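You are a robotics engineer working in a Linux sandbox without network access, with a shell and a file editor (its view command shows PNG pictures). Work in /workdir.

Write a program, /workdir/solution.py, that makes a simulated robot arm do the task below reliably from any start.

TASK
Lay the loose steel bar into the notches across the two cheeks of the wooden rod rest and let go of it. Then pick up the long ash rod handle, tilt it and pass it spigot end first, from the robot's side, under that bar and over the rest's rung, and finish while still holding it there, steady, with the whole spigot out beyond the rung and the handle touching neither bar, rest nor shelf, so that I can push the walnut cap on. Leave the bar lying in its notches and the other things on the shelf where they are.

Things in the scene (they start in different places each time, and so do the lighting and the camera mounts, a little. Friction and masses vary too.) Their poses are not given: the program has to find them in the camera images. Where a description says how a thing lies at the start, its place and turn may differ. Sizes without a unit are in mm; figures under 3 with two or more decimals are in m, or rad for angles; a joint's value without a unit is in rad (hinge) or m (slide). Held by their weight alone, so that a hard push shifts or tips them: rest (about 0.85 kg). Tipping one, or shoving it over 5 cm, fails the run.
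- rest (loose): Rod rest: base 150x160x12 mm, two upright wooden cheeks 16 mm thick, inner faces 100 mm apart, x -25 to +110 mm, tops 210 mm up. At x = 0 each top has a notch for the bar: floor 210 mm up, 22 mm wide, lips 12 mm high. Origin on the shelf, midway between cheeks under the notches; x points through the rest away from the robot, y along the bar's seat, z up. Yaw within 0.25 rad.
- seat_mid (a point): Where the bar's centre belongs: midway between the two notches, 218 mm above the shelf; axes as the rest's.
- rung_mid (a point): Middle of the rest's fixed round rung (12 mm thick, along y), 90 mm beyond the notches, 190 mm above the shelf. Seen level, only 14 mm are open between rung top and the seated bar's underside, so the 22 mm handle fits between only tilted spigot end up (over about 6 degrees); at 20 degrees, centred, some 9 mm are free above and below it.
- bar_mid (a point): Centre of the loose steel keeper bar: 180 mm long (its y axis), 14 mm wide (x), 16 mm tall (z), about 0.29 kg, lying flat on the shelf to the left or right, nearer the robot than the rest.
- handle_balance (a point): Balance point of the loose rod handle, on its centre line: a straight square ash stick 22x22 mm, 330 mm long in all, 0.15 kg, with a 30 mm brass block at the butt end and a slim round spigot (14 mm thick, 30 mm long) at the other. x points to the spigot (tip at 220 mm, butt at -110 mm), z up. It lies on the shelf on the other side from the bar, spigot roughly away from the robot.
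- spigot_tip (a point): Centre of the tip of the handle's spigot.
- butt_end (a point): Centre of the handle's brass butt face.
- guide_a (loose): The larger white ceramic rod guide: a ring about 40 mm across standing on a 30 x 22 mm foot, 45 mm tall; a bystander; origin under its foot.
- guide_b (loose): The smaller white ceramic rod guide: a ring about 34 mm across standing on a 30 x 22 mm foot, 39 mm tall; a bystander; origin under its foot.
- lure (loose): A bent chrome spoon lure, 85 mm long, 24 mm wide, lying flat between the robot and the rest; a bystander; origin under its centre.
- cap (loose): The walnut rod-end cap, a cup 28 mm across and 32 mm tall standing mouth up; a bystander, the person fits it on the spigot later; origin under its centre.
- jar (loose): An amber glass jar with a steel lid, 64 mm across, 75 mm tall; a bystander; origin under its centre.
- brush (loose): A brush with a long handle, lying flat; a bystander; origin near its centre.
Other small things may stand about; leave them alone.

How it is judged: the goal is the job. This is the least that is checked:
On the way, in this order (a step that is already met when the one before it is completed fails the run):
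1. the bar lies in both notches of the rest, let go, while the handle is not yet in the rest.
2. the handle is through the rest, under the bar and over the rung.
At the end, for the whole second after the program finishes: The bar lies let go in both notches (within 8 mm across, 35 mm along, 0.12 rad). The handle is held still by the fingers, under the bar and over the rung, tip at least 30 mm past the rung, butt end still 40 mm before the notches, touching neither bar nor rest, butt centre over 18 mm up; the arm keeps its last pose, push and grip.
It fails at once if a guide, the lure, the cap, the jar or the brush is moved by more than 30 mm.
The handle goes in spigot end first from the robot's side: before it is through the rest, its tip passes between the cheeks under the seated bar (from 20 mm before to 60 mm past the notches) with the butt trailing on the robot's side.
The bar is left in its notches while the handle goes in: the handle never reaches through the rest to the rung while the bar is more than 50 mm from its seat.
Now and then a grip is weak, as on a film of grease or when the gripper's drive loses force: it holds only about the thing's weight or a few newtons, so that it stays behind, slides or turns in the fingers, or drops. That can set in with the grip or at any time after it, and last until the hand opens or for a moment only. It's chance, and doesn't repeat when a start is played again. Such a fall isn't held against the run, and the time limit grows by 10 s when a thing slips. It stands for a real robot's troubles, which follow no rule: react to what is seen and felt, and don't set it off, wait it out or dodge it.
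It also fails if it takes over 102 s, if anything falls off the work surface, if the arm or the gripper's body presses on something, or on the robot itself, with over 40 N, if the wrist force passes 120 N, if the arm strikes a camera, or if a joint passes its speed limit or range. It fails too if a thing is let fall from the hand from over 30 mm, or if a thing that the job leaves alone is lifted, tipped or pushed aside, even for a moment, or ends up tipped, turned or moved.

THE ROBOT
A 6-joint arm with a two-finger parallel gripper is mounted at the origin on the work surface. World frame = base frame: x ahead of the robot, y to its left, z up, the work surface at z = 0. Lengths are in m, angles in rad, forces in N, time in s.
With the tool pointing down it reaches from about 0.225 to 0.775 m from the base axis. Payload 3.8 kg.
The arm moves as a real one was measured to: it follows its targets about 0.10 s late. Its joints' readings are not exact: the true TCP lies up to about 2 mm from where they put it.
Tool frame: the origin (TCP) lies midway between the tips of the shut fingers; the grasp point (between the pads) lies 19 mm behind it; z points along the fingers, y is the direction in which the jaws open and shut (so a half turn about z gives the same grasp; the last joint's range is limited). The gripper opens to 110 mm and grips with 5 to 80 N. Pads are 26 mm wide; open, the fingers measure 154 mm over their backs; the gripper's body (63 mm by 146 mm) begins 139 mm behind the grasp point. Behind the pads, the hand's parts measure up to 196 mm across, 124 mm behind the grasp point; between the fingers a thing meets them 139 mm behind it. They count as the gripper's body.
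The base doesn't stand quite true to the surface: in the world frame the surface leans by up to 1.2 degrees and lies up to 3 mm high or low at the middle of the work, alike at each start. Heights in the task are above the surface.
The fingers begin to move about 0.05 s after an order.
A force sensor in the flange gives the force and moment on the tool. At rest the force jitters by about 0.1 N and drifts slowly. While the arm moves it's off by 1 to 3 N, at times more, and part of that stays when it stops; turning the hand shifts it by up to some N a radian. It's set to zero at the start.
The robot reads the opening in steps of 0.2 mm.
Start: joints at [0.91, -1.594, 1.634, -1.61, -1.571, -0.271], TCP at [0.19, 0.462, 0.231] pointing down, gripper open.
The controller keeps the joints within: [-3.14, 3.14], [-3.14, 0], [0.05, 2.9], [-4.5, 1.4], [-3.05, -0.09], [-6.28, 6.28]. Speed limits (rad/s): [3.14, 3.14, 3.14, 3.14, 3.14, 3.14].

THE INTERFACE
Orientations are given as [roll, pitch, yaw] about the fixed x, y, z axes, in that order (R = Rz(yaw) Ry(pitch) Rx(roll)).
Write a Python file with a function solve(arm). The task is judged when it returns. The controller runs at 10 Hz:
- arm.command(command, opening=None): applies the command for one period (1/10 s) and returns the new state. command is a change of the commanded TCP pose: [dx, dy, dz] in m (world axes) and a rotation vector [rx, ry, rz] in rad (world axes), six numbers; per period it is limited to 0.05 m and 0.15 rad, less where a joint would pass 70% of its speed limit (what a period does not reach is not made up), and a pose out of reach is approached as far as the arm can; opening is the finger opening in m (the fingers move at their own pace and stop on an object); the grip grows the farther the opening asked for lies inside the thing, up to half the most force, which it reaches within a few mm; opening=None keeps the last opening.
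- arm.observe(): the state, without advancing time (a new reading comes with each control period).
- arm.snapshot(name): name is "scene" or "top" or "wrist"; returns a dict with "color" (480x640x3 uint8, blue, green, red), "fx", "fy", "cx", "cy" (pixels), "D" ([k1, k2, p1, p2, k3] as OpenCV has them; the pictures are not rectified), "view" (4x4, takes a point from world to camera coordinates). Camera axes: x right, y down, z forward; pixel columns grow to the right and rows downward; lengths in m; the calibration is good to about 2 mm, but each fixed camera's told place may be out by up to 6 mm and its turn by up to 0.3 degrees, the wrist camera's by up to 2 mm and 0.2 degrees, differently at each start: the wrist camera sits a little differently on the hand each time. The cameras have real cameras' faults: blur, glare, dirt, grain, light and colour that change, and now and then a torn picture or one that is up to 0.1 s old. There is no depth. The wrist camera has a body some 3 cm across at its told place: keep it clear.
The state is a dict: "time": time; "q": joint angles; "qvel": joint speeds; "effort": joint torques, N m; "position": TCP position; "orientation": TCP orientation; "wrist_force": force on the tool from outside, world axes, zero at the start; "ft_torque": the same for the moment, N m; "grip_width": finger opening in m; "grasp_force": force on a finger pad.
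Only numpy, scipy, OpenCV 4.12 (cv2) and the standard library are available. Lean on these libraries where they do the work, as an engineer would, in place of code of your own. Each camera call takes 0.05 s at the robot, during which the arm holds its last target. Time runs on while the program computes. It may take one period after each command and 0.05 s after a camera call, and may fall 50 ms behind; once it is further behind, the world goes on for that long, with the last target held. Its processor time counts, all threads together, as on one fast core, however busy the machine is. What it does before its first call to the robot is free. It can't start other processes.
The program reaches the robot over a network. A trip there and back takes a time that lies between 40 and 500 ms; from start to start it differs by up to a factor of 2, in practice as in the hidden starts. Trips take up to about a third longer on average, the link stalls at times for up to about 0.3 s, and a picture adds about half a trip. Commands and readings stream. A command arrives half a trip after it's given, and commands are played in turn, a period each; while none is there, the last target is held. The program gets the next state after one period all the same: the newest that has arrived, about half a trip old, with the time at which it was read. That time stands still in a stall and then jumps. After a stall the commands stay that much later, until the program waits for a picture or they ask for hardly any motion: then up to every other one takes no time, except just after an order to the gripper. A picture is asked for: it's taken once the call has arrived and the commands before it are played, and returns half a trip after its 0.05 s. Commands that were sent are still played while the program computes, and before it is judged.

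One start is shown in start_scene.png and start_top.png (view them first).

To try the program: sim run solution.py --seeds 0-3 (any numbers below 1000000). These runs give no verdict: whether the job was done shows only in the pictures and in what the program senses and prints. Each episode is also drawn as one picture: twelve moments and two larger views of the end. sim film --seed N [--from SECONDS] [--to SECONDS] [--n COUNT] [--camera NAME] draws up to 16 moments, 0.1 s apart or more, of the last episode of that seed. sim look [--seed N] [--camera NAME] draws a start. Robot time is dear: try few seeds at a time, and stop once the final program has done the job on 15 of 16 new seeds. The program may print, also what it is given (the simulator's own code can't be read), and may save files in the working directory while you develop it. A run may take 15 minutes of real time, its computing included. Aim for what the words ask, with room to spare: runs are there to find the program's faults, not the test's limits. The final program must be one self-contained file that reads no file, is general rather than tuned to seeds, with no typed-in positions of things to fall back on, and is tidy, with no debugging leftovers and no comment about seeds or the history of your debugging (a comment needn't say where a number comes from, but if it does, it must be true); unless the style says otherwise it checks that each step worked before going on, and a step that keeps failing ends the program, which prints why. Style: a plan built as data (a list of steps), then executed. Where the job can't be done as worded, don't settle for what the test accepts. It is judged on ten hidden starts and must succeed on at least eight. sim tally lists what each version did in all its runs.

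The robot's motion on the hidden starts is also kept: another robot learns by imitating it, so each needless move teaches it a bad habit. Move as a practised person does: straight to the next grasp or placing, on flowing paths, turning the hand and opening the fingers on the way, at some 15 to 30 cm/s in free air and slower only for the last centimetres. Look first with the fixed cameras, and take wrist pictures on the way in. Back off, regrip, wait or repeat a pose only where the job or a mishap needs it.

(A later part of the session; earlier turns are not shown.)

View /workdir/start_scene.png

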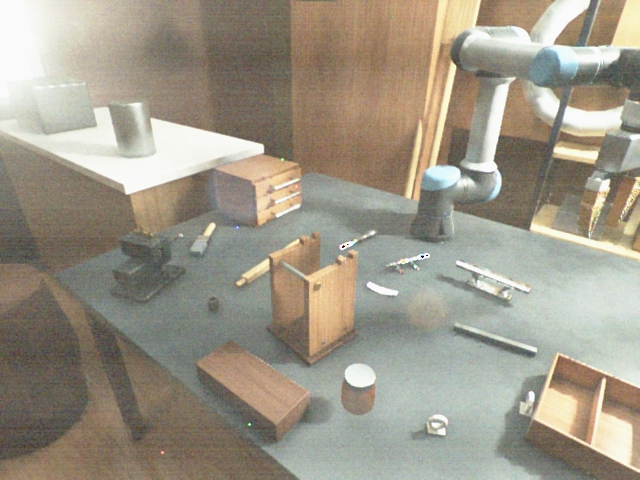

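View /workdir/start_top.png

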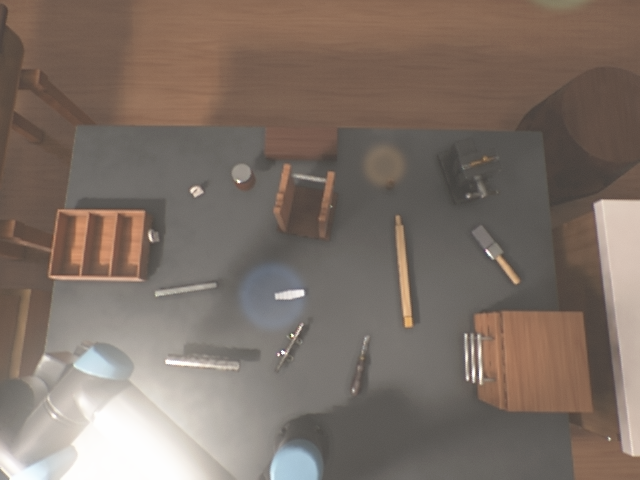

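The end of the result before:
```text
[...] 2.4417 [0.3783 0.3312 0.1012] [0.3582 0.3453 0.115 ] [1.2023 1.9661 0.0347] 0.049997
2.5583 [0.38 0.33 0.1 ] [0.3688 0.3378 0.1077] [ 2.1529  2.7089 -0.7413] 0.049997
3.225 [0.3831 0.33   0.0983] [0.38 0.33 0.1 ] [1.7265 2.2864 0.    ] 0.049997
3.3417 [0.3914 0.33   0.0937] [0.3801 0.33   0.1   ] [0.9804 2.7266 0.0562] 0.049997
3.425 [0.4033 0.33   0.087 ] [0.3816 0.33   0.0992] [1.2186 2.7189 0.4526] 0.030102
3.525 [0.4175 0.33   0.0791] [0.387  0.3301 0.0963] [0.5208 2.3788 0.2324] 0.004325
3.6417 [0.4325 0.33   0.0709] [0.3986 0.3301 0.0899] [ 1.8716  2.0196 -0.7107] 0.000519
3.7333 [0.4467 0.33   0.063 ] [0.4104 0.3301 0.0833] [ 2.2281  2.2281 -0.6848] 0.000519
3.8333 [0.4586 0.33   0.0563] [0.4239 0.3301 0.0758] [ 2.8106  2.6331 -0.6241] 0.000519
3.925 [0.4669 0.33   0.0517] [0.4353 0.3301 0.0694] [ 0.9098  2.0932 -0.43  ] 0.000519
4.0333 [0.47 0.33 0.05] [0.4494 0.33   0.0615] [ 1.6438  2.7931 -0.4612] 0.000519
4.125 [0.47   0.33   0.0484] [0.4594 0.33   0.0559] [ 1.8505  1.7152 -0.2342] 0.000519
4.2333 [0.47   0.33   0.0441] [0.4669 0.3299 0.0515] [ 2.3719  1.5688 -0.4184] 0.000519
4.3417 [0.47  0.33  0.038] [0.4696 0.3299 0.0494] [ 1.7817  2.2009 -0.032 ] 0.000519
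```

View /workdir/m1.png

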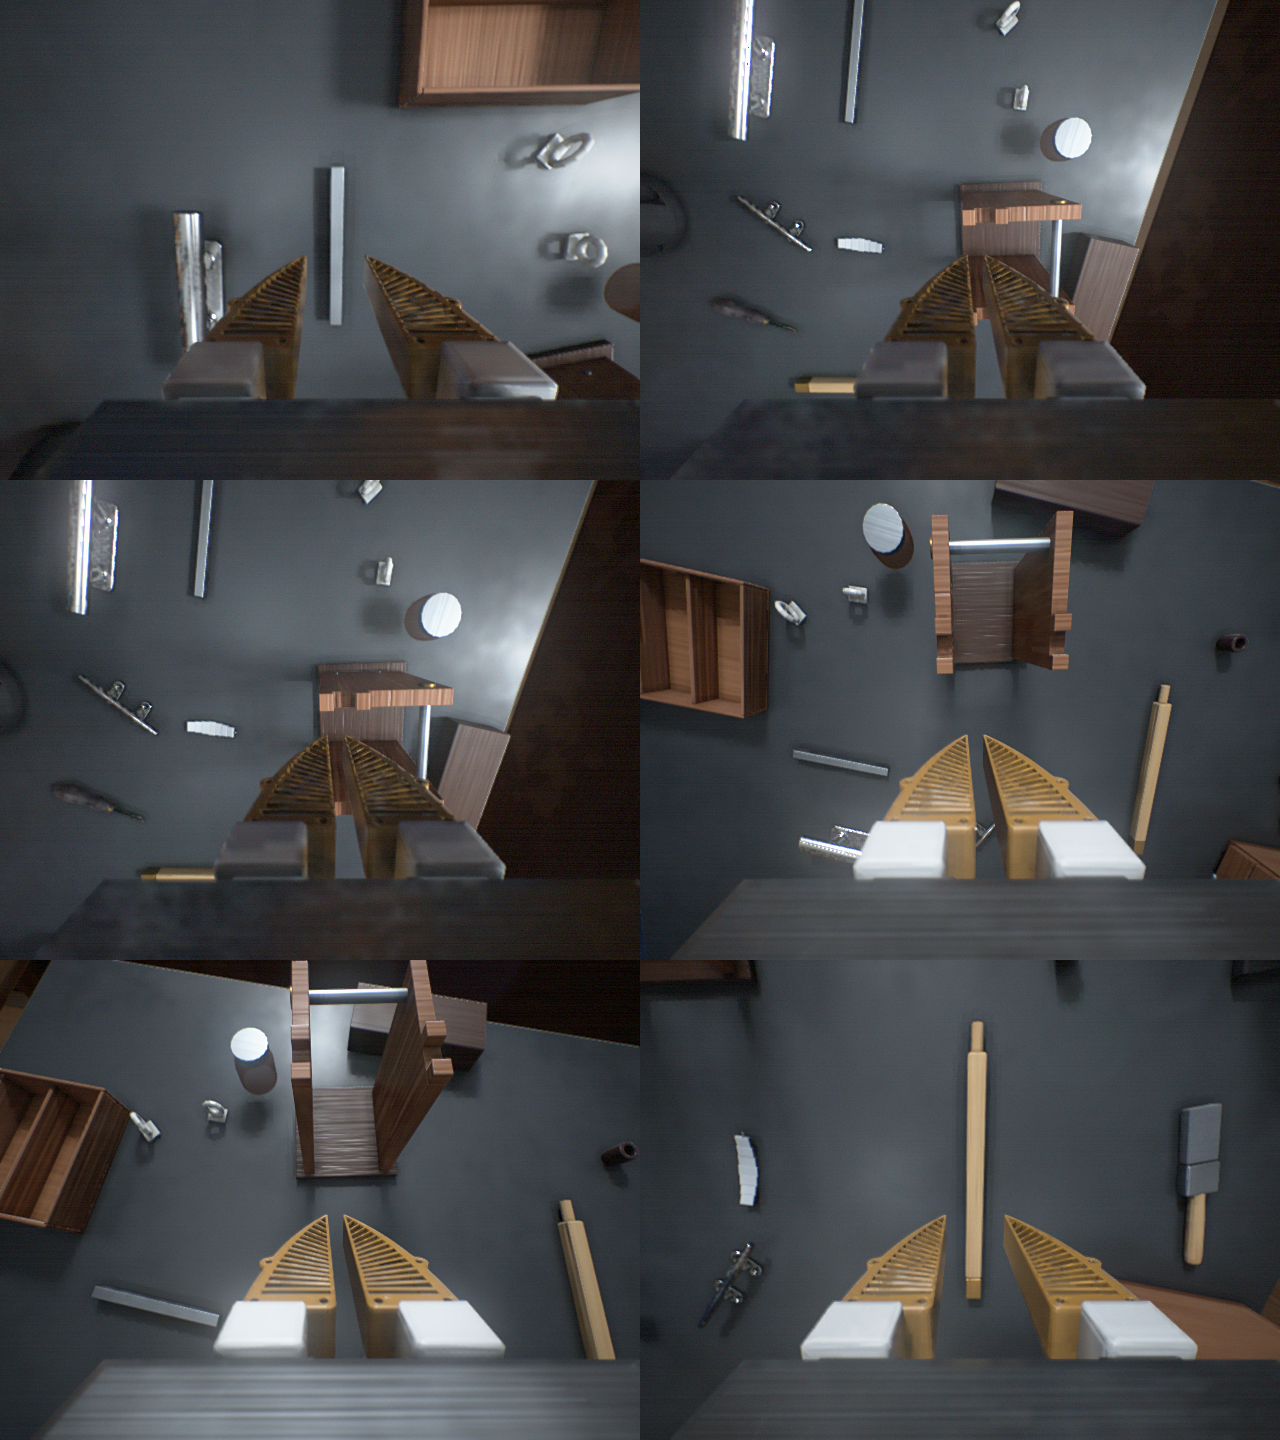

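```bash
cd /workdir; python3 -c "
import cv2,numpy as np
def z(i,x,y,w,h,k): return cv2.resize(cv2.imread(f'data/s{i}.png')[y:y+h,x:x+w],None,fx=k,fy=k,interpolation=cv2.INTER_CUBIC)
cv2.imwrite('m1.png',np.vstack([np.hstack([z(8,280,160,200,200,4),z(9,260,10,200,200,4)]),np.hstack([z(10,270,20,200,200,4),z(1,270,200,200,200,4)])]))"
```

View /workdir/m1.png

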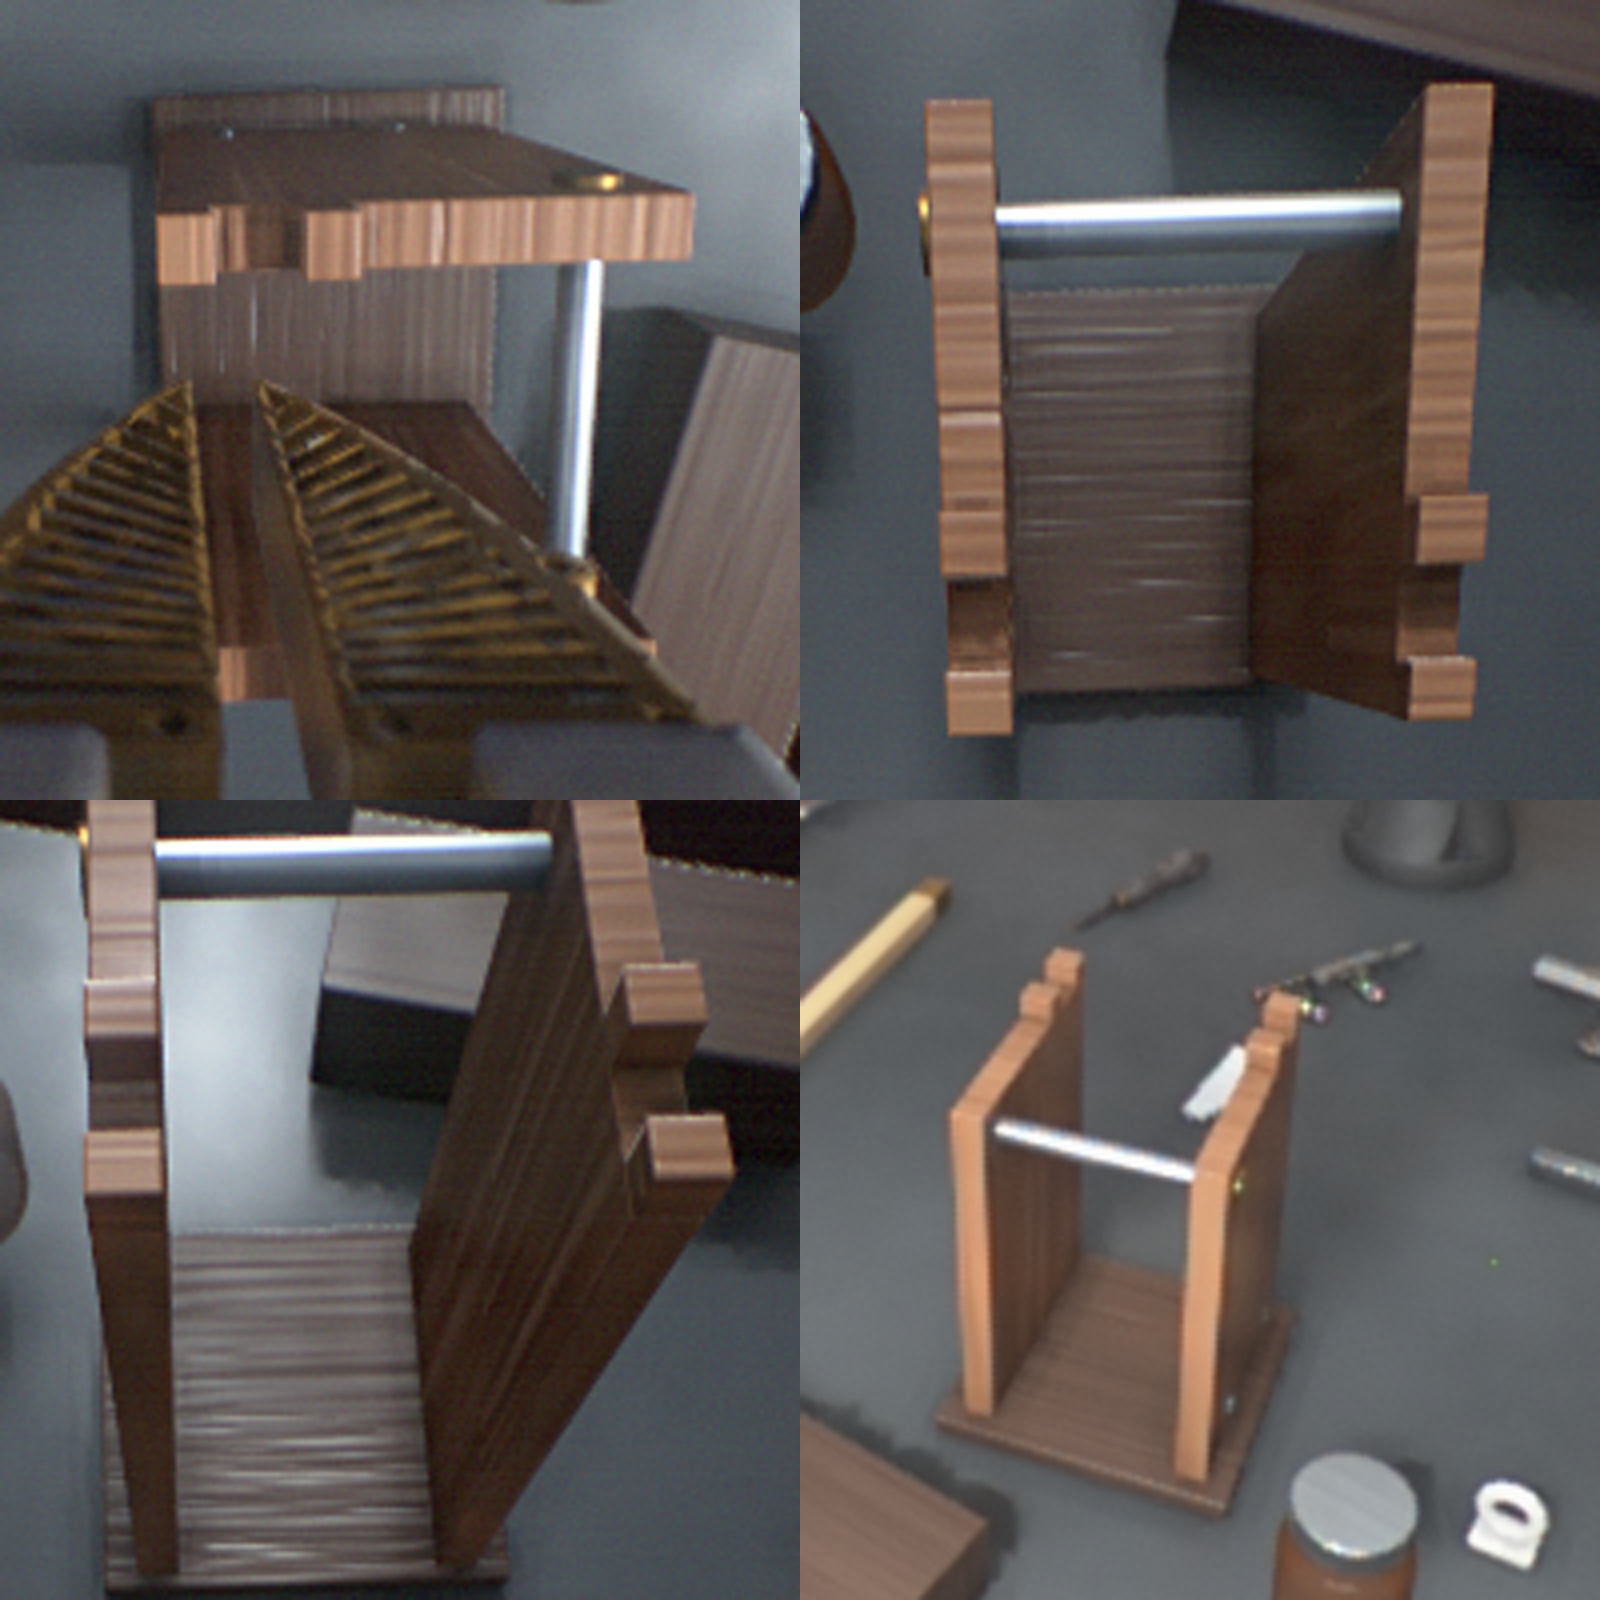

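```bash
cd /workdir; cat > dev/vis.py <<'E'
import itertools

import cv2
import numpy as np
from scipy.spatial.transform import Rotation

cv2.setNumThreads(1)
MM = 1e-3

# ---------------------------------------------------------------- geometry


def frame(position=(0, 0, 0), rotvec=(0, 0, 0)):
    T = np.eye(4)
    T[:3, :3] = Rotation.from_rotvec(rotvec).as_matrix()
    T[:3, 3] = position
    return T


def shift(x=0.0, y=0.0, z=0.0):
    return frame((x, y, z))


def turn(x=0.0, y=0.0, z=0.0):
    return frame(rotvec=(x, y, z))


def apply(T, points):
    return np.asarray(points) @ T[:3, :3].T + T[:3, 3]


def twist(T):
    """Translation and rotation vector of a pose, as six numbers."""
    return np.r_[T[:3, 3], Rotation.from_matrix(T[:3, :3]).as_rotvec()]


def heading(T):
    return np.arctan2(T[1, 0], T[0, 0])


inv = np.linalg.inv

# The work surface in the base frame, the same at each start; measured by touching it.
SURFACE_SLOPE = (0.0127, 0.0050)
SURFACE_AT_BASE = -3.2 * MM


def surface_z(x, y):
    return SURFACE_AT_BASE + SURFACE_SLOPE[0] * x + SURFACE_SLOPE[1] * y


def on_surface(x, y, yaw, height=0.0):
    lean = frame((x, y, surface_z(x, y)), (SURFACE_SLOPE[1], -SURFACE_SLOPE[0], 0))
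    return lean @ turn(z=yaw) @ shift(z=height)


class Shape:
    """A union of boxes (x0, x1, y0, y1, z0, z1 in mm), with its edges cut into short pieces."""

    def __init__(self, boxes, piece=None, seams=()):
        boxes = np.array(boxes, float).reshape(-1, 3, 2) * MM
        self.lo, self.hi = boxes[..., 0], boxes[..., 1]
        if piece:
            self.mid, self.half = self._edges(boxes, piece * MM, seams)

    def _edges(self, boxes, piece, seams):
        mids, halves = [], []
        for box, axis in itertools.product(boxes, range(3)):
            u, v = np.eye(3)[[(axis + 1) % 3, (axis + 2) % 3]]
            along = np.eye(3)[axis]
            count = max(1, round(np.ptp(box[axis]) / piece))
            step = np.ptp(box[axis]) / count
            around = np.array([u + v, u - v, v - u, -u - v]) * 0.2 * MM
            for a, b, k in itertools.product(box[(axis + 1) % 3], box[(axis + 2) % 3], range(count)):
                mid = a * u + b * v + (box[axis, 0] + (k + 0.5) * step) * along
                probes = (mid + around)[:, None]
                filled = ((probes > self.lo) & (probes < self.hi)).all(2).any(1).sum()
                if filled % 2 or any(abs(mid[0] - x * MM) < 1e-6 for x in seams):
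                    mids.append(mid)
                    halves.append(0.4 * step * along)
        mids, first = np.unique(np.round(mids, 6), axis=0, return_index=True)
        return mids, np.array(halves)[first]

    def hides(self, pose, eye, points):
        """Which of the world points the shape, at this pose, hides from the eye."""
        eye, points = apply(inv(pose), eye), apply(inv(pose), points)
        ray = (points - eye + 1e-12)[:, None]
        a, b = (self.lo + 0.3 * MM - eye) / ray, (self.hi - 0.3 * MM - eye) / ray
        near, far = np.minimum(a, b).max(2), np.maximum(a, b).min(2)
        return ((near < far) & (near < 1) & (far > 0)).any(1)


REST = Shape([(-32.5, 117.5, -80, 80, 0, 12)]
             + [(x0, x1, y, y + 16, z0, z1) for y in (-66, 50)
                for x0, x1, z0, z1 in ((-25, 110, 12, 210), (-25, -11, 210, 222), (11, 25, 210, 222))], piece=22)
BAR = Shape([(-90, 90, -7, 7, -8, 8)], piece=15)
HANDLE = Shape([(-110, -80, -11, 11, -11, 11), (-80, 190, -11, 11, -11, 11), (190, 220, -7, 7, -3, 3)],
               piece=18, seams=[-80])


def hand_shape(opening):
    """The hand in the tool frame, a little oversize."""
    gap = opening / MM / 2 - 1
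    slices = ((-22, 2, 10, 14), (-50, -22, 12, 26), (-105, -50, 15, 42), (-160, -105, 20, 52))
    fingers = [(-w, w, *sorted((side * gap, side * (gap + t))), z0, z1)
               for side in (-1, 1) for z0, z1, w, t in slices]
    return Shape(fingers + [(-34, 34, -100, 100, -260, -143)])


# ---------------------------------------------------------------- vision


class Picture:
    def __init__(self, shot, blockers=()):
        self.view = np.array(shot["view"], float)
        self.K = np.array([[shot["fx"], 0, shot["cx"]], [0, shot["fy"], shot["cy"]], [0, 0, 1]])
        self.D = np.array(shot["D"], float)
        self.blockers = list(blockers)
        # Channels: brightness, red against blue, green against both.
        mix = np.array([[0.25, 0.45, 0.30], [-0.8, 0.0, 0.8], [-0.3, 0.6, -0.3]], np.float32)
        self.image = cv2.GaussianBlur(cv2.transform(shot["color"].astype(np.float32), mix), (0, 0), 0.7)

    @property
    def eye(self):
        return inv(self.view)[:3, 3]

    def project(self, points):
        p = apply(self.view, points)
        depth = np.maximum(p[..., 2], 1e-3)
        x, y = p[..., 0] / depth, p[..., 1] / depth
        k1, k2, p1, p2, k3 = self.D
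        r2 = np.minimum(x * x + y * y, 1.5)
        radial = 1 + r2 * (k1 + r2 * (k2 + r2 * k3))
        u = x * radial + 2 * p1 * x * y + p2 * (r2 + 2 * x * x)
        v = y * radial + 2 * p2 * x * y + p1 * (r2 + 2 * y * y)
        return np.stack([self.K[0, 0] * u + self.K[0, 2], self.K[1, 1] * v + self.K[1, 2]], -1)

    def sample(self, pixels):
        return cv2.remap(self.image, pixels.astype(np.float32), None, cv2.INTER_LINEAR,
                         borderMode=cv2.BORDER_REPLICATE)

    def sees(self, points, blockers=()):
        pixels = self.project(points)
        seen = ((pixels > 4) & (pixels < np.array(self.image.shape[1::-1]) - 5)).all(1)
        for shape, pose in [*self.blockers, *blockers]:
            seen &= ~shape.hides(pose, self.eye, points)
        return seen


class Edges:
    """The picture's contrast across each visible edge piece of a shape at a trial pose."""

    STEP = 0.5

    def __init__(self, picture, shape, pose, reach):
        mid, half = shape.mid, shape.half
        tangent = (picture.project(apply(pose, mid + half)) - picture.project(apply(pose, mid - half))) / 2
        length = np.linalg.norm(tangent, axis=1)
        keep = picture.sees(apply(pose, mid), [(shape, pose)]) & (length > 1.0)
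        self.count = int(keep.sum())
        if not self.count:
            return
        mid, tangent, length = mid[keep], tangent[keep], length[keep]
        self.mid, self.pixel = mid, picture.project(apply(pose, mid))
        self.normal = tangent[:, ::-1] * (1, -1) / length[:, None]
        moved = [picture.project(apply(pose @ frame(d[:3], d[3:]), mid)) for d in np.eye(6) * 1e-4]
        self.jacobian = np.einsum("knc,nc->nk", np.array(moved) - self.pixel, self.normal) / 1e-4
        self.offsets = np.arange(-np.ceil(reach), np.ceil(reach) + 0.1, self.STEP)
        across = np.r_[self.offsets[0] - self.STEP, self.offsets, self.offsets[-1] + self.STEP]
        line = self.pixel[:, None] + across[:, None] * self.normal[:, None]
        profile = np.mean([picture.sample(line + t * tangent[:, None]) for t in np.linspace(-1, 1, 7)], 0)
        self.contrast = np.linalg.norm(profile[:, 2:] - profile[:, :-2], axis=2)
        self.strength = self.contrast / (self.contrast + picture.grain)
        # The few pieces across a stick's ends must count against the many along its sides.
        axis = np.abs(half[keep]).argmax(1)
        self.weight = 1 / np.sqrt(np.bincount(axis)[axis])
        self.weight /= self.weight.mean()

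    def peaks(self, window):
        """Per piece, the offset (pixels) and strength of the best contrast peak near the edge."""
        c = self.contrast
        is_peak = (c[:, 1:-1] > c[:, :-2]) & (c[:, 1:-1] >= c[:, 2:])
        merit = is_peak * self.strength[:, 1:-1] ** 2 * np.exp(-0.5 * (self.offsets[1:-1] / window) ** 2)
        rows, k = np.arange(self.count), merit.argmax(1) + 1
        left, top, right = c[rows, k - 1], c[rows, k], c[rows, k + 1]
        fine = np.clip((right - left) / (2 * np.maximum(2 * top - left - right, 1e-6)), -1, 1)
        return self.offsets[k] + fine * self.STEP, self.strength[rows, k] * is_peak[rows, k - 1]


def search(picture, shape, pose, spans):
    """Best pose on a grid; spans gives the range either way along and about the shape's axes."""
    spans = np.array(spans, float)
    probe = Edges(picture, shape, pose, 1)
    if probe.count < 4:
        return pose
    pixels = np.abs(probe.jacobian) * spans
    edges = Edges(picture, shape, pose, min(pixels.sum(1).max() + 2, 70))
    counts = np.ceil(np.percentile(pixels, 90, axis=0) / 1.2)
    coarse = max(1.0, (np.prod(2 * counts + 1) / 6000) ** (1 / np.count_nonzero(spans)))
    counts = np.ceil(counts / coarse).astype(int)
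    axes = [np.linspace(-s, s, 2 * n + 1) if n else [0.0] for s, n in zip(spans, counts)]
    grid = np.stack(np.meshgrid(*axes), -1).reshape(-1, 6)
    merit = edges.strength ** 2
    merit = merit - cv2.blur(merit, (21, 1))
    merit = cv2.dilate(merit, np.ones((1, 2 * int(coarse) + 1), np.uint8)) * edges.weight[:, None]
    index = np.rint((grid @ edges.jacobian.T - edges.offsets[0]) / Edges.STEP).astype(int)
    score = merit[np.arange(edges.count), index.clip(0, len(edges.offsets) - 1)].mean(1)
    best = grid[(score - 0.003 * ((grid / np.maximum(spans, 1e-9)) ** 2).sum(1)).argmax()]
    return pose @ frame(best[:3], best[3:])


def refine(pictures, shape, pose, sigma):
    """Robust least-squares fit of the shape's edges; sigma is how far each freedom may stray."""
    start, stiffness = pose, np.diag(1 / np.square(sigma))
    for window in (2.5, 1.8, 1.3, 1.0):
        found = [e for e in (Edges(p, shape, pose, 3 * window) for p in pictures) if e.count]
        if not found:
            break
        J = np.vstack([e.jacobian for e in found])
        offset, strength = np.hstack([e.peaks(window) for e in found])
        strayed, step = twist(inv(start) @ pose), np.zeros(6)
        for _ in range(4):
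            w = strength ** 2 / (1 + ((offset - J @ step) / (0.6 * window)) ** 2) ** 2
            step = np.linalg.solve(J.T @ (w[:, None] * J) + stiffness, J.T @ (w * offset) - stiffness @ strayed)
        pose = pose @ frame(step[:3], step[3:])
    return pose


def support(picture, shape, pose):
    """How well the picture bears the pose out, from 0 to 1."""
    edges = Edges(picture, shape, pose, 4)
    if edges.count < 4:
        return 0.0
    offset, strength = edges.peaks(1.2)
    return float(np.mean(edges.weight * strength * np.exp(-0.5 * (offset / 1.0) ** 2)))


LYING = (0.02, 0.02, 0.7 * MM, 0.002, 0.002, 0.1)


def fit_lying(picture, shape, pose, slack, slack_yaw):
    for scale in (1.0, 0.3):
        pose = search(picture, shape, pose, np.array([slack, slack, 0, 0, 0, slack_yaw]) * scale)
    return refine([picture], shape, pose, LYING)


CELL = 3 * MM


def plan_view(picture, centre, radius, height):
    """The picture redrawn as a square map (columns along x) of the plane at this height."""
    ticks = np.arange(-round(radius / CELL), round(radius / CELL) + 1) * CELL
    x, y = np.meshgrid(centre[0] + ticks, centre[1] + ticks)
    return picture.sample(picture.project(np.dstack([x, y, surface_z(x, y) + height])))


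def scan(chart, centre, yaws, respond, keep):
    """Best distinct (x, y, yaw) of a detector that works along the rows of the turned map."""
    middle = (len(chart) - 1) / 2
    hits = []
    for yaw in yaws:
        M = cv2.getRotationMatrix2D((middle, middle), np.degrees(yaw), 1)
        score = respond(cv2.warpAffine(chart, M, chart.shape[:2], borderMode=cv2.BORDER_REPLICATE))
        for _ in range(3):
            _, value, _, at = cv2.minMaxLoc(score)
            cv2.circle(score, at, 12, -1e9, -1)
            xy = (cv2.invertAffineTransform(M) @ (*at, 1) - middle) * CELL + centre
            hits.append((value, *xy, yaw))
    best = []
    for hit in sorted(hits, reverse=True):
        if len(best) < keep and all(np.hypot(hit[1] - b[1], hit[2] - b[2]) > 0.04 for b in best):
            best.append(hit)
    return best


def rolled(chart, along=0.0, across=0.0):
    return np.roll(chart, (-round(across / CELL), -round(along / CELL)), (0, 1))


def ridge(chart, length, width, soft):
    """From -1 to 1: how much a strip of this size stands out from both its sides."""
    strip = cv2.blur(chart, (round(length / CELL) | 1, 3))
    side = width / 2 + 5 * MM
    rise = strip - np.maximum(rolled(strip, across=side), rolled(strip, across=-side))
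    return rise / (np.abs(rise) + soft)


def stick_detector(length, width):
    def respond(chart):
        part = ridge(chart, 0.027, width, 25)
        body = [rolled(part, along=s) for s in np.linspace(-1, 1, 7) * (length / 2 - 0.015)]
        beyond = np.maximum(rolled(part, along=length / 2 + 0.02), rolled(part, along=-length / 2 - 0.02))
        return np.mean(body, 0) + 0.5 * np.min(body, 0) - 0.5 * np.maximum(beyond, 0)
    return respond


def cheek_detector(chart):
    part = ridge(chart, 0.045, 0.016, 15)
    return np.mean([rolled(part, x, y) for x in (-0.003, 0.042, 0.087) for y in (-0.058, 0.058)], 0)
E
sed -i 's|^        self.image = cv2.GaussianBlur.*|&\n        rough = np.linalg.norm(self.image[1::4, ::4] - self.image[::4, ::4], axis=2)\n        self.grain = 2.0 + 1.5 * float(np.median(rough))|' dev/vis.py
cat > dev/t1.py <<'E'
import sys,pickle,glob,time; sys.path.insert(0,'dev')
from vis import *
np.set_printoptions(precision=3,suppress=True,linewidth=200)
def xyy(T): return np.array([T[0,3],T[1,3],heading(T)])
for f in sorted(glob.glob('data/g_*')):
    D=pickle.load(open(f,'rb')); t=time.time()
    top,sc=Picture(D['top']),Picture(D['scene'])
    print(f,'grain',top.grain,sc.grain)
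    c=(0.62,0); m=plan_view(top,c,.3,.213); r=scan(m[...,0]+m[...,1],c,np.arange(-.3,.31,.06),cheek_detector,2)
    c=(0.45,0); m=plan_view(top,c,.55,.015)
    b=scan(m[...,0]-np.abs(m[...,1])*.5,c,np.arange(0,np.pi,.087),stick_detector(.18,.014),3)
    h=scan(m[...,0]*.5+m[...,1],c,np.arange(-.6,.6,.06),stick_detector(.33,.022),2)
    t1=time.time()-t
    for n,sh,hs,z,dx in(('rest',REST,r,0,0),('bar',BAR,b,.008,0),('handle',HANDLE,h,.011,-.055)):
        for v,x,y,a in hs:
            P=fit_lying(top,sh,on_surface(x,y,a,z)@shift(dx),.012,.06); Q=fit_lying(sc,sh,P,.02,.04)
            print('  ',n,'%.2f'%v,xyy(P),'%.2f %.2f'%(support(top,sh,P),support(sc,sh,Q)),xyy(Q)-xyy(P))
    print('  t',t1,time.time()-t)
E
OPENBLAS_NUM_THREADS=1 python3 dev/t1.py
```

```text
data/g_1799215295755_1659.pkl grain 3.0642130970954895 3.0790672600269318
   rest 0.78 [0.635 0.105 0.232] 0.68 0.66 [ 0.012 -0.003 -0.005]
   rest 0.48 [0.691 0.118 0.214] 0.48 0.36 [-0.006 -0.007  0.081]
   bar 1.16 [0.379 0.328 1.565] 0.86 0.65 [ 0.018 -0.007 -0.007]
   bar 0.96 [ 0.224 -0.491  0.001] 0.59 0.35 [-0.003  0.018  0.018]
   bar 0.90 [0.253 0.055 2.653] 0.68 0.50 [-0.013 -0.012 -0.002]
   handle 1.02 [ 0.417 -0.273  0.192] 0.80 0.66 [ 0.015 -0.     0.001]
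   handle 0.51 [ 0.219 -0.552  0.   ] 0.49 0.31 [-0.022  0.006 -0.024]
  t 1.33113694190979 1.6310977935791016
data/g_1799215296076_1660.pkl grain 6.646485090255737 3.2849500477313995
   rest 0.83 [0.649 0.081 0.091] 0.53 0.70 [-0.004  0.002  0.001]
   rest 0.61 [0.704 0.086 0.088] 0.36 0.32 [-0.022  0.015  0.026]
   bar 1.09 [0.259 0.051 2.655] 0.70 0.55 [-0.026 -0.007  0.014]
   bar 1.09 [ 0.471 -0.314  2.083] 0.81 0.73 [-0.002  0.005  0.01 ]
   bar 0.95 [ 0.256 -0.496  0.   ] 0.53 0.43 [-0.007 -0.011 -0.013]
   handle 1.02 [ 0.416  0.313 -0.213] 0.64 0.70 [-0.006 -0.    -0.002]
   handle 0.46 [ 0.313  0.336 -0.222] 0.39 0.29 [ 0.014 -0.005  0.004]
  t 0.5384807586669922 0.8660001754760742
data/g_1799215322205_2106.pkl grain 8.348281621932983 4.534488677978516
   rest 0.81 [ 0.69  -0.017  0.207] 0.57 0.59 [ 0.003 -0.002 -0.013]
   rest 0.61 [ 0.736 -0.006  0.129] 0.40 0.36 [-0.029 -0.005 -0.011]
   bar 1.19 [ 0.426 -0.248  2.254] 0.82 0.58 [-0.005  0.012 -0.005]
   bar 1.00 [ 0.225 -0.5   -0.003] 0.58 0.41 [ 0.008 -0.013  0.076]
   bar 0.83 [0.574 0.236 2.909] 0.46 0.54 [ 0.002  0.    -0.001]
   handle 1.11 [ 0.448  0.266 -0.225] 0.66 0.68 [ 0.001 -0.001 -0.005]
   handle 0.61 [ 0.519  0.249 -0.22 ] 0.46 0.50 [ 0.006 -0.002 -0.006]
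  t 0.3137397766113281 0.560142993927002
data/g_1799215322242_2103.pkl grain 3.962203800678253 3.388438254594803
   rest 0.81 [ 0.67  -0.032  0.079] 0.66 0.68 [ 0.004  0.005 -0.002]
   rest 0.58 [ 0.708 -0.029  0.095] 0.46 0.68 [-0.034  0.002 -0.018]
   bar 1.11 [0.424 0.326 2.036] 0.81 0.66 [ 0.006  0.003 -0.028]
   bar 1.02 [0.254 0.046 2.661] 0.73 0.53 [-0.011 -0.007  0.005]
   bar 0.98 [0.547 0.499 0.001] 0.55 0.58 [-0.026 -0.018 -0.002]
   handle 1.07 [ 0.416 -0.292 -0.012] 0.80 0.47 [-0.002  0.005  0.006]
   handle 0.49 [ 0.498 -0.293 -0.014] 0.50 0.26 [-0.021  0.001 -0.049]
  t 0.4064946174621582 0.6712751388549805
data/g_1799215322643_2101.pkl grain 3.2824978828430176 3.470881223678589
   rest 0.84 [ 0.66   0.058 -0.215] 0.63 0.60 [-0.004 -0.004  0.005]
   rest 0.61 [ 0.69   0.052 -0.222] 0.41 0.42 [-0.019  0.012  0.015]
   bar 1.13 [0.418 0.292 1.09 ] 0.90 0.74 [-0.008 -0.003  0.003]
   bar 1.00 [0.253 0.052 2.66 ] 0.71 0.55 [ 0.008 -0.036 -0.005]
   bar 0.96 [ 0.217 -0.491 -3.14 ] 0.70 0.43 [ 0.002 -0.031  0.045]
   handle 1.03 [ 0.427 -0.302  0.035] 0.79 0.70 [-0.006 -0.011  0.005]
   handle 0.59 [ 0.489 -0.301  0.033] 0.56 0.42 [-0.022 -0.011  0.01 ]
  t 0.6369466781616211 0.9602043628692627
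data/g_1799215322852_2102.pkl grain 3.0882930755615234 7.434155106544495
   rest 0.77 [ 0.658 -0.011  0.191] 0.68 0.53 [ 0.002 -0.003  0.011]
   rest 0.64 [ 0.631 -0.004  0.107] 0.37 0.53 [ 0.029 -0.011  0.095]
   bar 1.12 [ 0.353 -0.303  1.93 ] 0.89 0.55 [ 0.003 -0.004  0.025]
   bar 0.96 [0.258 0.05  2.667] 0.65 0.41 [-0.009 -0.03  -0.01 ]
   bar 0.82 [ 0.262 -0.495 -0.007] 0.61 0.41 [-0.014 -0.012  0.006]
   handle 1.02 [ 0.445  0.267 -0.049] 0.73 0.58 [-0.001 -0.003  0.007]
   handle 0.42 [ 0.333  0.273 -0.057] 0.41 0.34 [ 0.007 -0.004  0.012]
  t 0.30873656272888184 0.5856821537017822
data/g_1799215336122_2988.pkl grain 3.214679390192032 3.0181230902671814
   rest 0.79 [ 0.674 -0.06   0.206] 0.68 0.63 [ 0.     0.004 -0.018]
   rest 0.73 [ 0.639 -0.067  0.196] 0.48 0.31 [ 0.003 -0.013 -0.043]
   bar 1.02 [ 0.461 -0.283  1.866] 0.89 0.49 [-0.005  0.011 -0.016]
   bar 1.02 [ 0.266 -0.499 -0.002] 0.63 0.36 [-0.025  0.021 -0.01 ]
   bar 0.92 [0.249 0.051 2.645] 0.58 0.54 [-0.016 -0.011  0.029]
   handle 1.10 [0.431 0.265 0.17 ] 0.77 0.82 [-0.002  0.004 -0.001]
   handle 0.49 [0.346 0.251 0.153] 0.47 0.53 [0.001 0.003 0.017]
  t 0.32573604583740234 0.6494457721710205
data/g_1799215337515_2997.pkl grain 3.8911765813827515 3.8836746215820312
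   rest 0.86 [ 0.672 -0.078 -0.165] 0.63 0.58 [ 0.006  0.003 -0.016]
   rest 0.59 [ 0.637 -0.071 -0.172] 0.47 0.48 [ 0.029 -0.017 -0.007]
   bar 1.16 [0.361 0.328 2.015] 0.80 0.68 [ 0.008  0.002 -0.037]
   bar 1.04 [ 0.261 -0.492 -0.004] 0.63 0.40 [-0.011 -0.015  0.011]
   bar 1.02 [0.253 0.052 2.654] 0.70 0.54 [-0.009 -0.009 -0.014]
   handle 1.13 [ 0.402 -0.302 -0.049] 0.77 0.40 [ 0.007  0.002 -0.043]
   handle 0.52 [ 0.435 -0.304 -0.052] 0.60 0.37 [ 0.01   0.002 -0.018]
  t 0.2829856872558594 0.5991318225860596
data/g_1799215338131_2991.pkl grain 3.4614412784576416 3.5020933747291565
   rest 0.79 [ 0.638 -0.08   0.095] 0.67 0.64 [ 0.006  0.003 -0.015]
   rest 0.54 [ 0.672 -0.077  0.102] 0.46 0.64 [-0.028  0.    -0.023]
   bar 1.14 [0.36  0.235 1.444] 0.90 0.78 [ 0.011  0.    -0.01 ]
   bar 0.99 [ 0.26  -0.502  0.014] 0.63 0.38 [ 0.013  0.022 -0.038]
   bar 0.80 [0.255 0.046 2.645] 0.63 0.46 [-0.002 -0.031 -0.025]
   handle 1.14 [ 0.45  -0.294  0.183] 0.77 0.43 [ 0.007  0.002 -0.005]
   handle 0.43 [ 0.55  -0.276  0.18 ] 0.44 0.27 [ 0.026  0.001 -0.03 ]
  t 0.3431222438812256 0.6519522666931152
data/g_1799215338555_2994.pkl grain 9.270614624023438 3.884462833404541
   rest 0.82 [0.658 0.005 0.15 ] 0.55 0.69 [-0.005 -0.    -0.012]
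   rest 0.59 [0.607 0.002 0.147] 0.40 0.32 [ 0.024 -0.015 -0.005]
   bar 1.09 [ 0.457 -0.331  2.118] 0.76 0.58 [-0.008  0.012 -0.009]
   bar 1.03 [ 0.23  -0.493 -0.007] 0.64 0.44 [0.012 0.019 0.018]
   bar 0.96 [0.263 0.051 2.656] 0.72 0.43 [-0.02  -0.014  0.05 ]
   handle 0.65 [ 0.434  0.277 -0.347] 0.57 0.64 [-0.008 -0.004 -0.   ]
   handle 0.44 [0.727 0.09  0.113] 0.46 0.23 [0.016 0.005 0.03 ]
  t 0.3354952335357666 0.6575565338134766
data/g_1799215346547_3775.pkl grain 3.545701265335083 3.1734387278556824
   rest 0.77 [ 0.649  0.032 -0.108] 0.63 0.67 [ 0.009 -0.005  0.004]
   rest 0.48 [ 0.696  0.027 -0.097] 0.34 0.34 [-0.003 -0.005  0.005]
   bar 0.96 [0.25  0.049 2.652] 0.76 0.48 [-0.033 -0.005  0.02 ]
   bar 0.83 [ 0.216 -0.497  0.017] 0.74 0.46 [ 0.018 -0.005  0.015]
   bar 0.80 [0.433 0.343 1.777] 0.66 0.71 [ 0.01  -0.007 -0.018]
   handle 0.73 [ 0.421 -0.303  0.198] 0.70 0.73 [ 0.009 -0.007  0.007]
   handle 0.36 [ 0.613 -0.011 -0.105] 0.47 0.29 [-0.022  0.022 -0.001]
  t 0.35548996925354004 0.6854314804077148
data/g_1799215349928_3827.pkl grain 4.079144716262817 3.132905900478363
   rest 0.83 [ 0.629  0.121 -0.156] 0.62 0.61 [ 0.008 -0.002  0.002]
   rest 0.52 [ 0.67   0.114 -0.164] 0.36 0.42 [-0.024  0.007 -0.066]
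   bar 1.19 [0.439 0.354 1.143] 0.84 0.73 [ 0.008 -0.006 -0.008]
   bar 0.93 [0.237 0.269 1.537] 0.53 0.47 [-0.003 -0.027 -0.044]
   bar 0.91 [ 0.225 -0.492  0.   ] 0.59 0.50 [0.008 0.004 0.02 ]
   handle 1.13 [ 0.401 -0.282  0.131] 0.77 0.69 [ 0.009  0.    -0.006]
   handle 0.50 [ 0.472 -0.273  0.125] 0.48 0.55 [-0.032 -0.005  0.01 ]
  t 0.3467268943786621 0.6766750812530518
data/g_1799215350445_3830.pkl grain 6.416970610618591 3.039542496204376
   rest 0.78 [ 0.659 -0.007  0.107] 0.54 0.63 [-0.007 -0.003 -0.002]
   rest 0.58 [ 0.592 -0.005  0.03 ] 0.33 0.30 [ 0.022 -0.009  0.064]
   bar 1.04 [ 0.432 -0.291  1.251] 0.81 0.42 [-0.011 -0.004 -0.   ]
   bar 0.99 [0.263 0.054 2.666] 0.64 0.37 [-0.021 -0.021 -0.016]
   bar 0.83 [ 0.247 -0.493 -0.004] 0.52 0.39 [ 0.024 -0.003  0.012]
   handle 1.00 [ 0.402  0.349 -0.087] 0.62 0.62 [-0.008 -0.005 -0.002]
   handle 0.52 [ 0.341  0.354 -0.089] 0.46 0.42 [ 0.015 -0.007  0.001]
  t 0.34966373443603516 0.6735467910766602
data/g_1799215351823_3833.pkl grain 3.8933624029159546 8.004796504974365
   rest 0.78 [ 0.64  -0.012  0.098] 0.61 0.55 [ 0.003  0.    -0.003]
   rest 0.57 [ 0.599 -0.01   0.018] 0.35 0.31 [ 0.016 -0.02   0.045]
   bar 1.20 [0.388 0.35  2.179] 0.83 0.53 [ 0.004 -0.001 -0.008]
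   bar 0.93 [ 0.263 -0.493  0.006] 0.54 0.39 [0.015 0.012 0.012]
   bar 0.74 [0.362 0.    2.676] 0.65 0.41 [-0.003 -0.002  0.015]
   handle 0.98 [ 0.463 -0.278  0.039] 0.78 0.46 [-0.001 -0.     0.013]
   handle 0.56 [ 0.413 -0.28   0.045] 0.55 0.37 [ 0.01  -0.007  0.066]
  t 0.33193278312683105 0.6514205932617188
data/g_1799215358305_4325.pkl grain 3.5856273770332336 3.1212779879570007
   rest 0.80 [ 0.62   0.03  -0.071] 0.66 0.66 [ 0.002  0.005 -0.008]
   rest 0.60 [ 0.648  0.027 -0.062] 0.41 0.66 [-0.025  0.008 -0.016]
   bar 1.10 [ 0.464 -0.294  1.348] 0.89 0.46 [-0.001 -0.013  0.013]
   bar 0.92 [ 0.223 -0.497  0.006] 0.65 0.44 [0.013 0.019 0.083]
   bar 0.73 [0.527 0.298 0.11 ] 0.53 0.62 [-0.02   0.002 -0.006]
   handle 1.12 [0.426 0.285 0.109] 0.68 0.82 [ 0.004  0.003 -0.004]
   handle 0.53 [0.496 0.293 0.11 ] 0.44 0.55 [ 0.018  0.004 -0.004]
  t 0.334517240524292 0.5861828327178955
data/g_1799215362260_4650.pkl grain 6.3453803062438965 2.9099331498146057
   rest 0.83 [ 0.693  0.013 -0.225] 0.52 0.48 [0.016 0.014 0.007]
   rest 0.52 [ 0.442 -0.322  0.259] 0.26 0.24 [-0.011 -0.005 -0.039]
   bar 1.16 [ 0.421 -0.353  0.952] 0.77 0.48 [-0.001 -0.001 -0.025]
   bar 0.83 [ 0.26  -0.502  0.003] 0.52 0.34 [ 0.014 -0.    -0.006]
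   bar 0.77 [0.251 0.046 2.668] 0.58 0.49 [-0.008  0.002 -0.007]
   handle 1.03 [0.427 0.283 0.266] 0.65 0.73 [ 0.015  0.01  -0.001]
   handle 0.49 [0.482 0.298 0.265] 0.45 0.53 [ 0.001  0.006 -0.   ]
  t 0.31616735458374023 0.6278238296508789
data/g_1799215363947_4666.pkl grain 3.3440974950790405 3.637042999267578
   rest 0.80 [ 0.661 -0.061 -0.058] 0.66 0.63 [ 0.01  -0.001 -0.01 ]
   rest 0.59 [ 0.626 -0.059 -0.058] 0.49 0.37 [ 0.021 -0.022  0.049]
   bar 1.03 [ 0.214 -0.494 -0.007] 0.69 0.40 [ 0.017 -0.021 -0.023]
   bar 0.90 [0.248 0.053 2.645] 0.62 0.39 [-0.024 -0.016 -0.105]
   bar 0.89 [ 0.333 -0.328  1.525] 0.85 0.54 [ 0.013 -0.02  -0.008]
   handle 0.97 [ 0.404  0.292 -0.016] 0.74 0.69 [ 0.012 -0.004  0.003]
   handle 0.46 [ 0.741  0.002 -0.061] 0.46 0.30 [-0.017 -0.005 -0.018]
  t 0.3566586971282959 0.6814746856689453
data/g_1799215365483_4670.pkl grain 3.9185608625411987 3.1605741381645203
   rest 0.82 [ 0.63  -0.016 -0.233] 0.62 0.60 [ 0.009  0.006 -0.008]
   rest 0.58 [ 0.591 -0.009 -0.2  ] 0.39 0.35 [ 0.023 -0.013 -0.017]
   bar 1.10 [ 0.398 -0.327  1.687] 0.85 0.41 [0.007 0.028 0.051]
   bar 1.00 [0.258 0.05  2.658] 0.75 0.49 [-0.016 -0.    -0.042]
   bar 0.87 [ 0.224 -0.494 -0.009] 0.73 0.32 [-0.013  0.002  0.037]
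   handle 0.65 [ 0.458  0.304 -0.339] 0.65 0.57 [ 0.006  0.003 -0.005]
   handle 0.36 [ 0.6   -0.059 -0.24 ] 0.42 0.21 [0.002 0.002 0.01 ]
  t 0.37395286560058594 0.6088201999664307
data/g_1799215369311_5035.pkl grain 3.1121473908424377 4.090941250324249
   rest 0.82 [ 0.695 -0.001  0.178] 0.68 0.61 [-0.004 -0.004 -0.015]
   rest 0.61 [0.73  0.005 0.153] 0.45 0.31 [-0.025  0.002  0.015]
   bar 1.19 [0.423 0.285 0.955] 0.87 0.73 [-0.008 -0.006  0.006]
   bar 1.05 [0.259 0.054 2.667] 0.73 0.51 [-0.009 -0.025 -0.001]
   bar 0.94 [ 0.269 -0.489  0.   ] 0.64 0.42 [0.028 0.005 0.006]
   handle 1.08 [ 0.441 -0.335  0.276] 0.75 0.68 [-0.008 -0.007  0.   ]
   handle 0.52 [ 0.5   -0.318  0.274] 0.49 0.41 [-0.027 -0.012  0.005]
  t 0.31040406227111816 0.5933709144592285
data/g_1799215373273_5422.pkl grain 3.8456326723098755 3.0438532531261444
   rest 0.83 [ 0.639 -0.014  0.022] 0.66 0.64 [ 0.     0.004 -0.017]
   rest 0.63 [ 0.676 -0.013  0.006] 0.46 0.36 [-0.028  0.01  -0.   ]
   bar 1.17 [ 0.359 -0.34   2.11 ] 0.90 0.57 [ 0.003  0.009 -0.016]
   bar 1.07 [0.255 0.044 2.659] 0.75 0.34 [ 0.002 -0.028  0.009]
   bar 1.05 [ 0.227 -0.506 -0.001] 0.75 0.45 [-0.021 -0.005  0.043]
   handle 1.07 [ 0.439  0.252 -0.157] 0.72 0.59 [ 0.003  0.005 -0.009]
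   handle 0.45 [ 0.376  0.262 -0.165] 0.48 0.31 [-0.002  0.006 -0.004]
  t 0.3163881301879883 0.590080738067627
data/g_1799215375639_5528.pkl grain 3.3415815830230713 2.7505595982074738
   rest 0.86 [ 0.622  0.008 -0.241] 0.59 0.54 [-0.007 -0.007  0.008]
   rest 0.58 [ 0.583  0.015 -0.21 ] 0.40 0.41 [ 0.025 -0.02   0.068]
   bar 1.08 [ 0.398 -0.28   1.981] 0.91 0.35 [-0.005 -0.005  0.017]
   bar 1.01 [0.262 0.055 2.662] 0.70 0.48 [-0.024 -0.016 -0.002]
   bar 0.98 [ 0.228 -0.492 -0.002] 0.71 0.33 [ 0.01  -0.001  0.002]
   handle 0.91 [0.386 0.356 0.14 ] 0.64 0.73 [-0.007 -0.008 -0.003]
   handle 0.47 [0.448 0.364 0.138] 0.43 0.49 [ 0.018 -0.005 -0.002]
  t 0.36839866638183594 0.6847195625305176
data/g_1799215376985_5609.pkl grain 3.3419023752212524 3.439688563346863
   rest 0.85 [ 0.632 -0.021  0.071] 0.62 0.68 [0.002 0.007 0.008]
   rest 0.71 [ 0.596 -0.024  0.089] 0.48 0.52 [ 0.03   0.004 -0.011]
   bar 1.11 [ 0.462 -0.267  2.057] 0.92 0.46 [-0.004  0.003 -0.075]
   bar 0.92 [0.211 0.269 1.463] 0.60 0.48 [ 0.007 -0.023  0.051]
   bar 0.89 [ 0.218 -0.498  3.13 ] 0.69 0.52 [-0.007 -0.009 -6.264]
   handle 1.08 [ 0.441  0.358 -0.292] 0.70 0.61 [0.001 0.004 0.002]
   handle 0.44 [ 0.626 -0.082  0.05 ] 0.49 0.31 [-0.008 -0.007 -0.017]
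  t 0.33945679664611816 0.6110169887542725
data/g_1799215379565_5816.pkl grain 3.1922026574611664 3.310272067785263
   rest 0.81 [ 0.661 -0.062 -0.19 ] 0.65 0.66 [0.001 0.008 0.003]
   rest 0.62 [ 0.626 -0.055 -0.197] 0.44 0.44 [ 0.022 -0.014  0.009]
   bar 1.01 [ 0.454 -0.249  1.955] 0.91 0.39 [-0.002  0.02   0.015]
   bar 0.96 [ 0.247 -0.497 -0.008] 0.58 0.48 [ 0.027  0.01  -0.001]
   bar 0.93 [0.257 0.048 2.638] 0.63 0.58 [-0.021 -0.005  0.025]
   handle 1.05 [ 0.444  0.254 -0.214] 0.72 0.65 [-0.002  0.005 -0.002]
   handle 0.51 [ 0.512  0.239 -0.218] 0.51 0.46 [-0.014  0.008  0.007]
  t 0.3026258945465088 0.5830967426300049
data/g_1799215381626_6207.pkl grain 3.1212077140808105 2.904565155506134
   rest 0.86 [ 0.607  0.002 -0.119] 0.63 0.62 [ 0.011 -0.     0.006]
   rest 0.61 [ 0.637 -0.002 -0.113] 0.45 0.61 [-0.019  0.004 -0.001]
   bar 1.12 [ 0.409 -0.263  1.315] 0.89 0.29 [ 0.016  0.018 -0.003]
   bar 0.94 [ 0.262 -0.491  0.003] 0.64 0.29 [ 0.015  0.017 -0.018]
   bar 0.85 [0.253 0.055 2.654] 0.61 0.43 [-0.036 -0.016  0.026]
   handle 1.06 [ 0.434  0.318 -0.155] 0.72 0.61 [ 0.011 -0.002 -0.002]
   handle 0.51 [ 0.463  0.313 -0.155] 0.60 0.62 [-0.019  0.003 -0.002]
  t 0.2939729690551758 0.5349187850952148
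```

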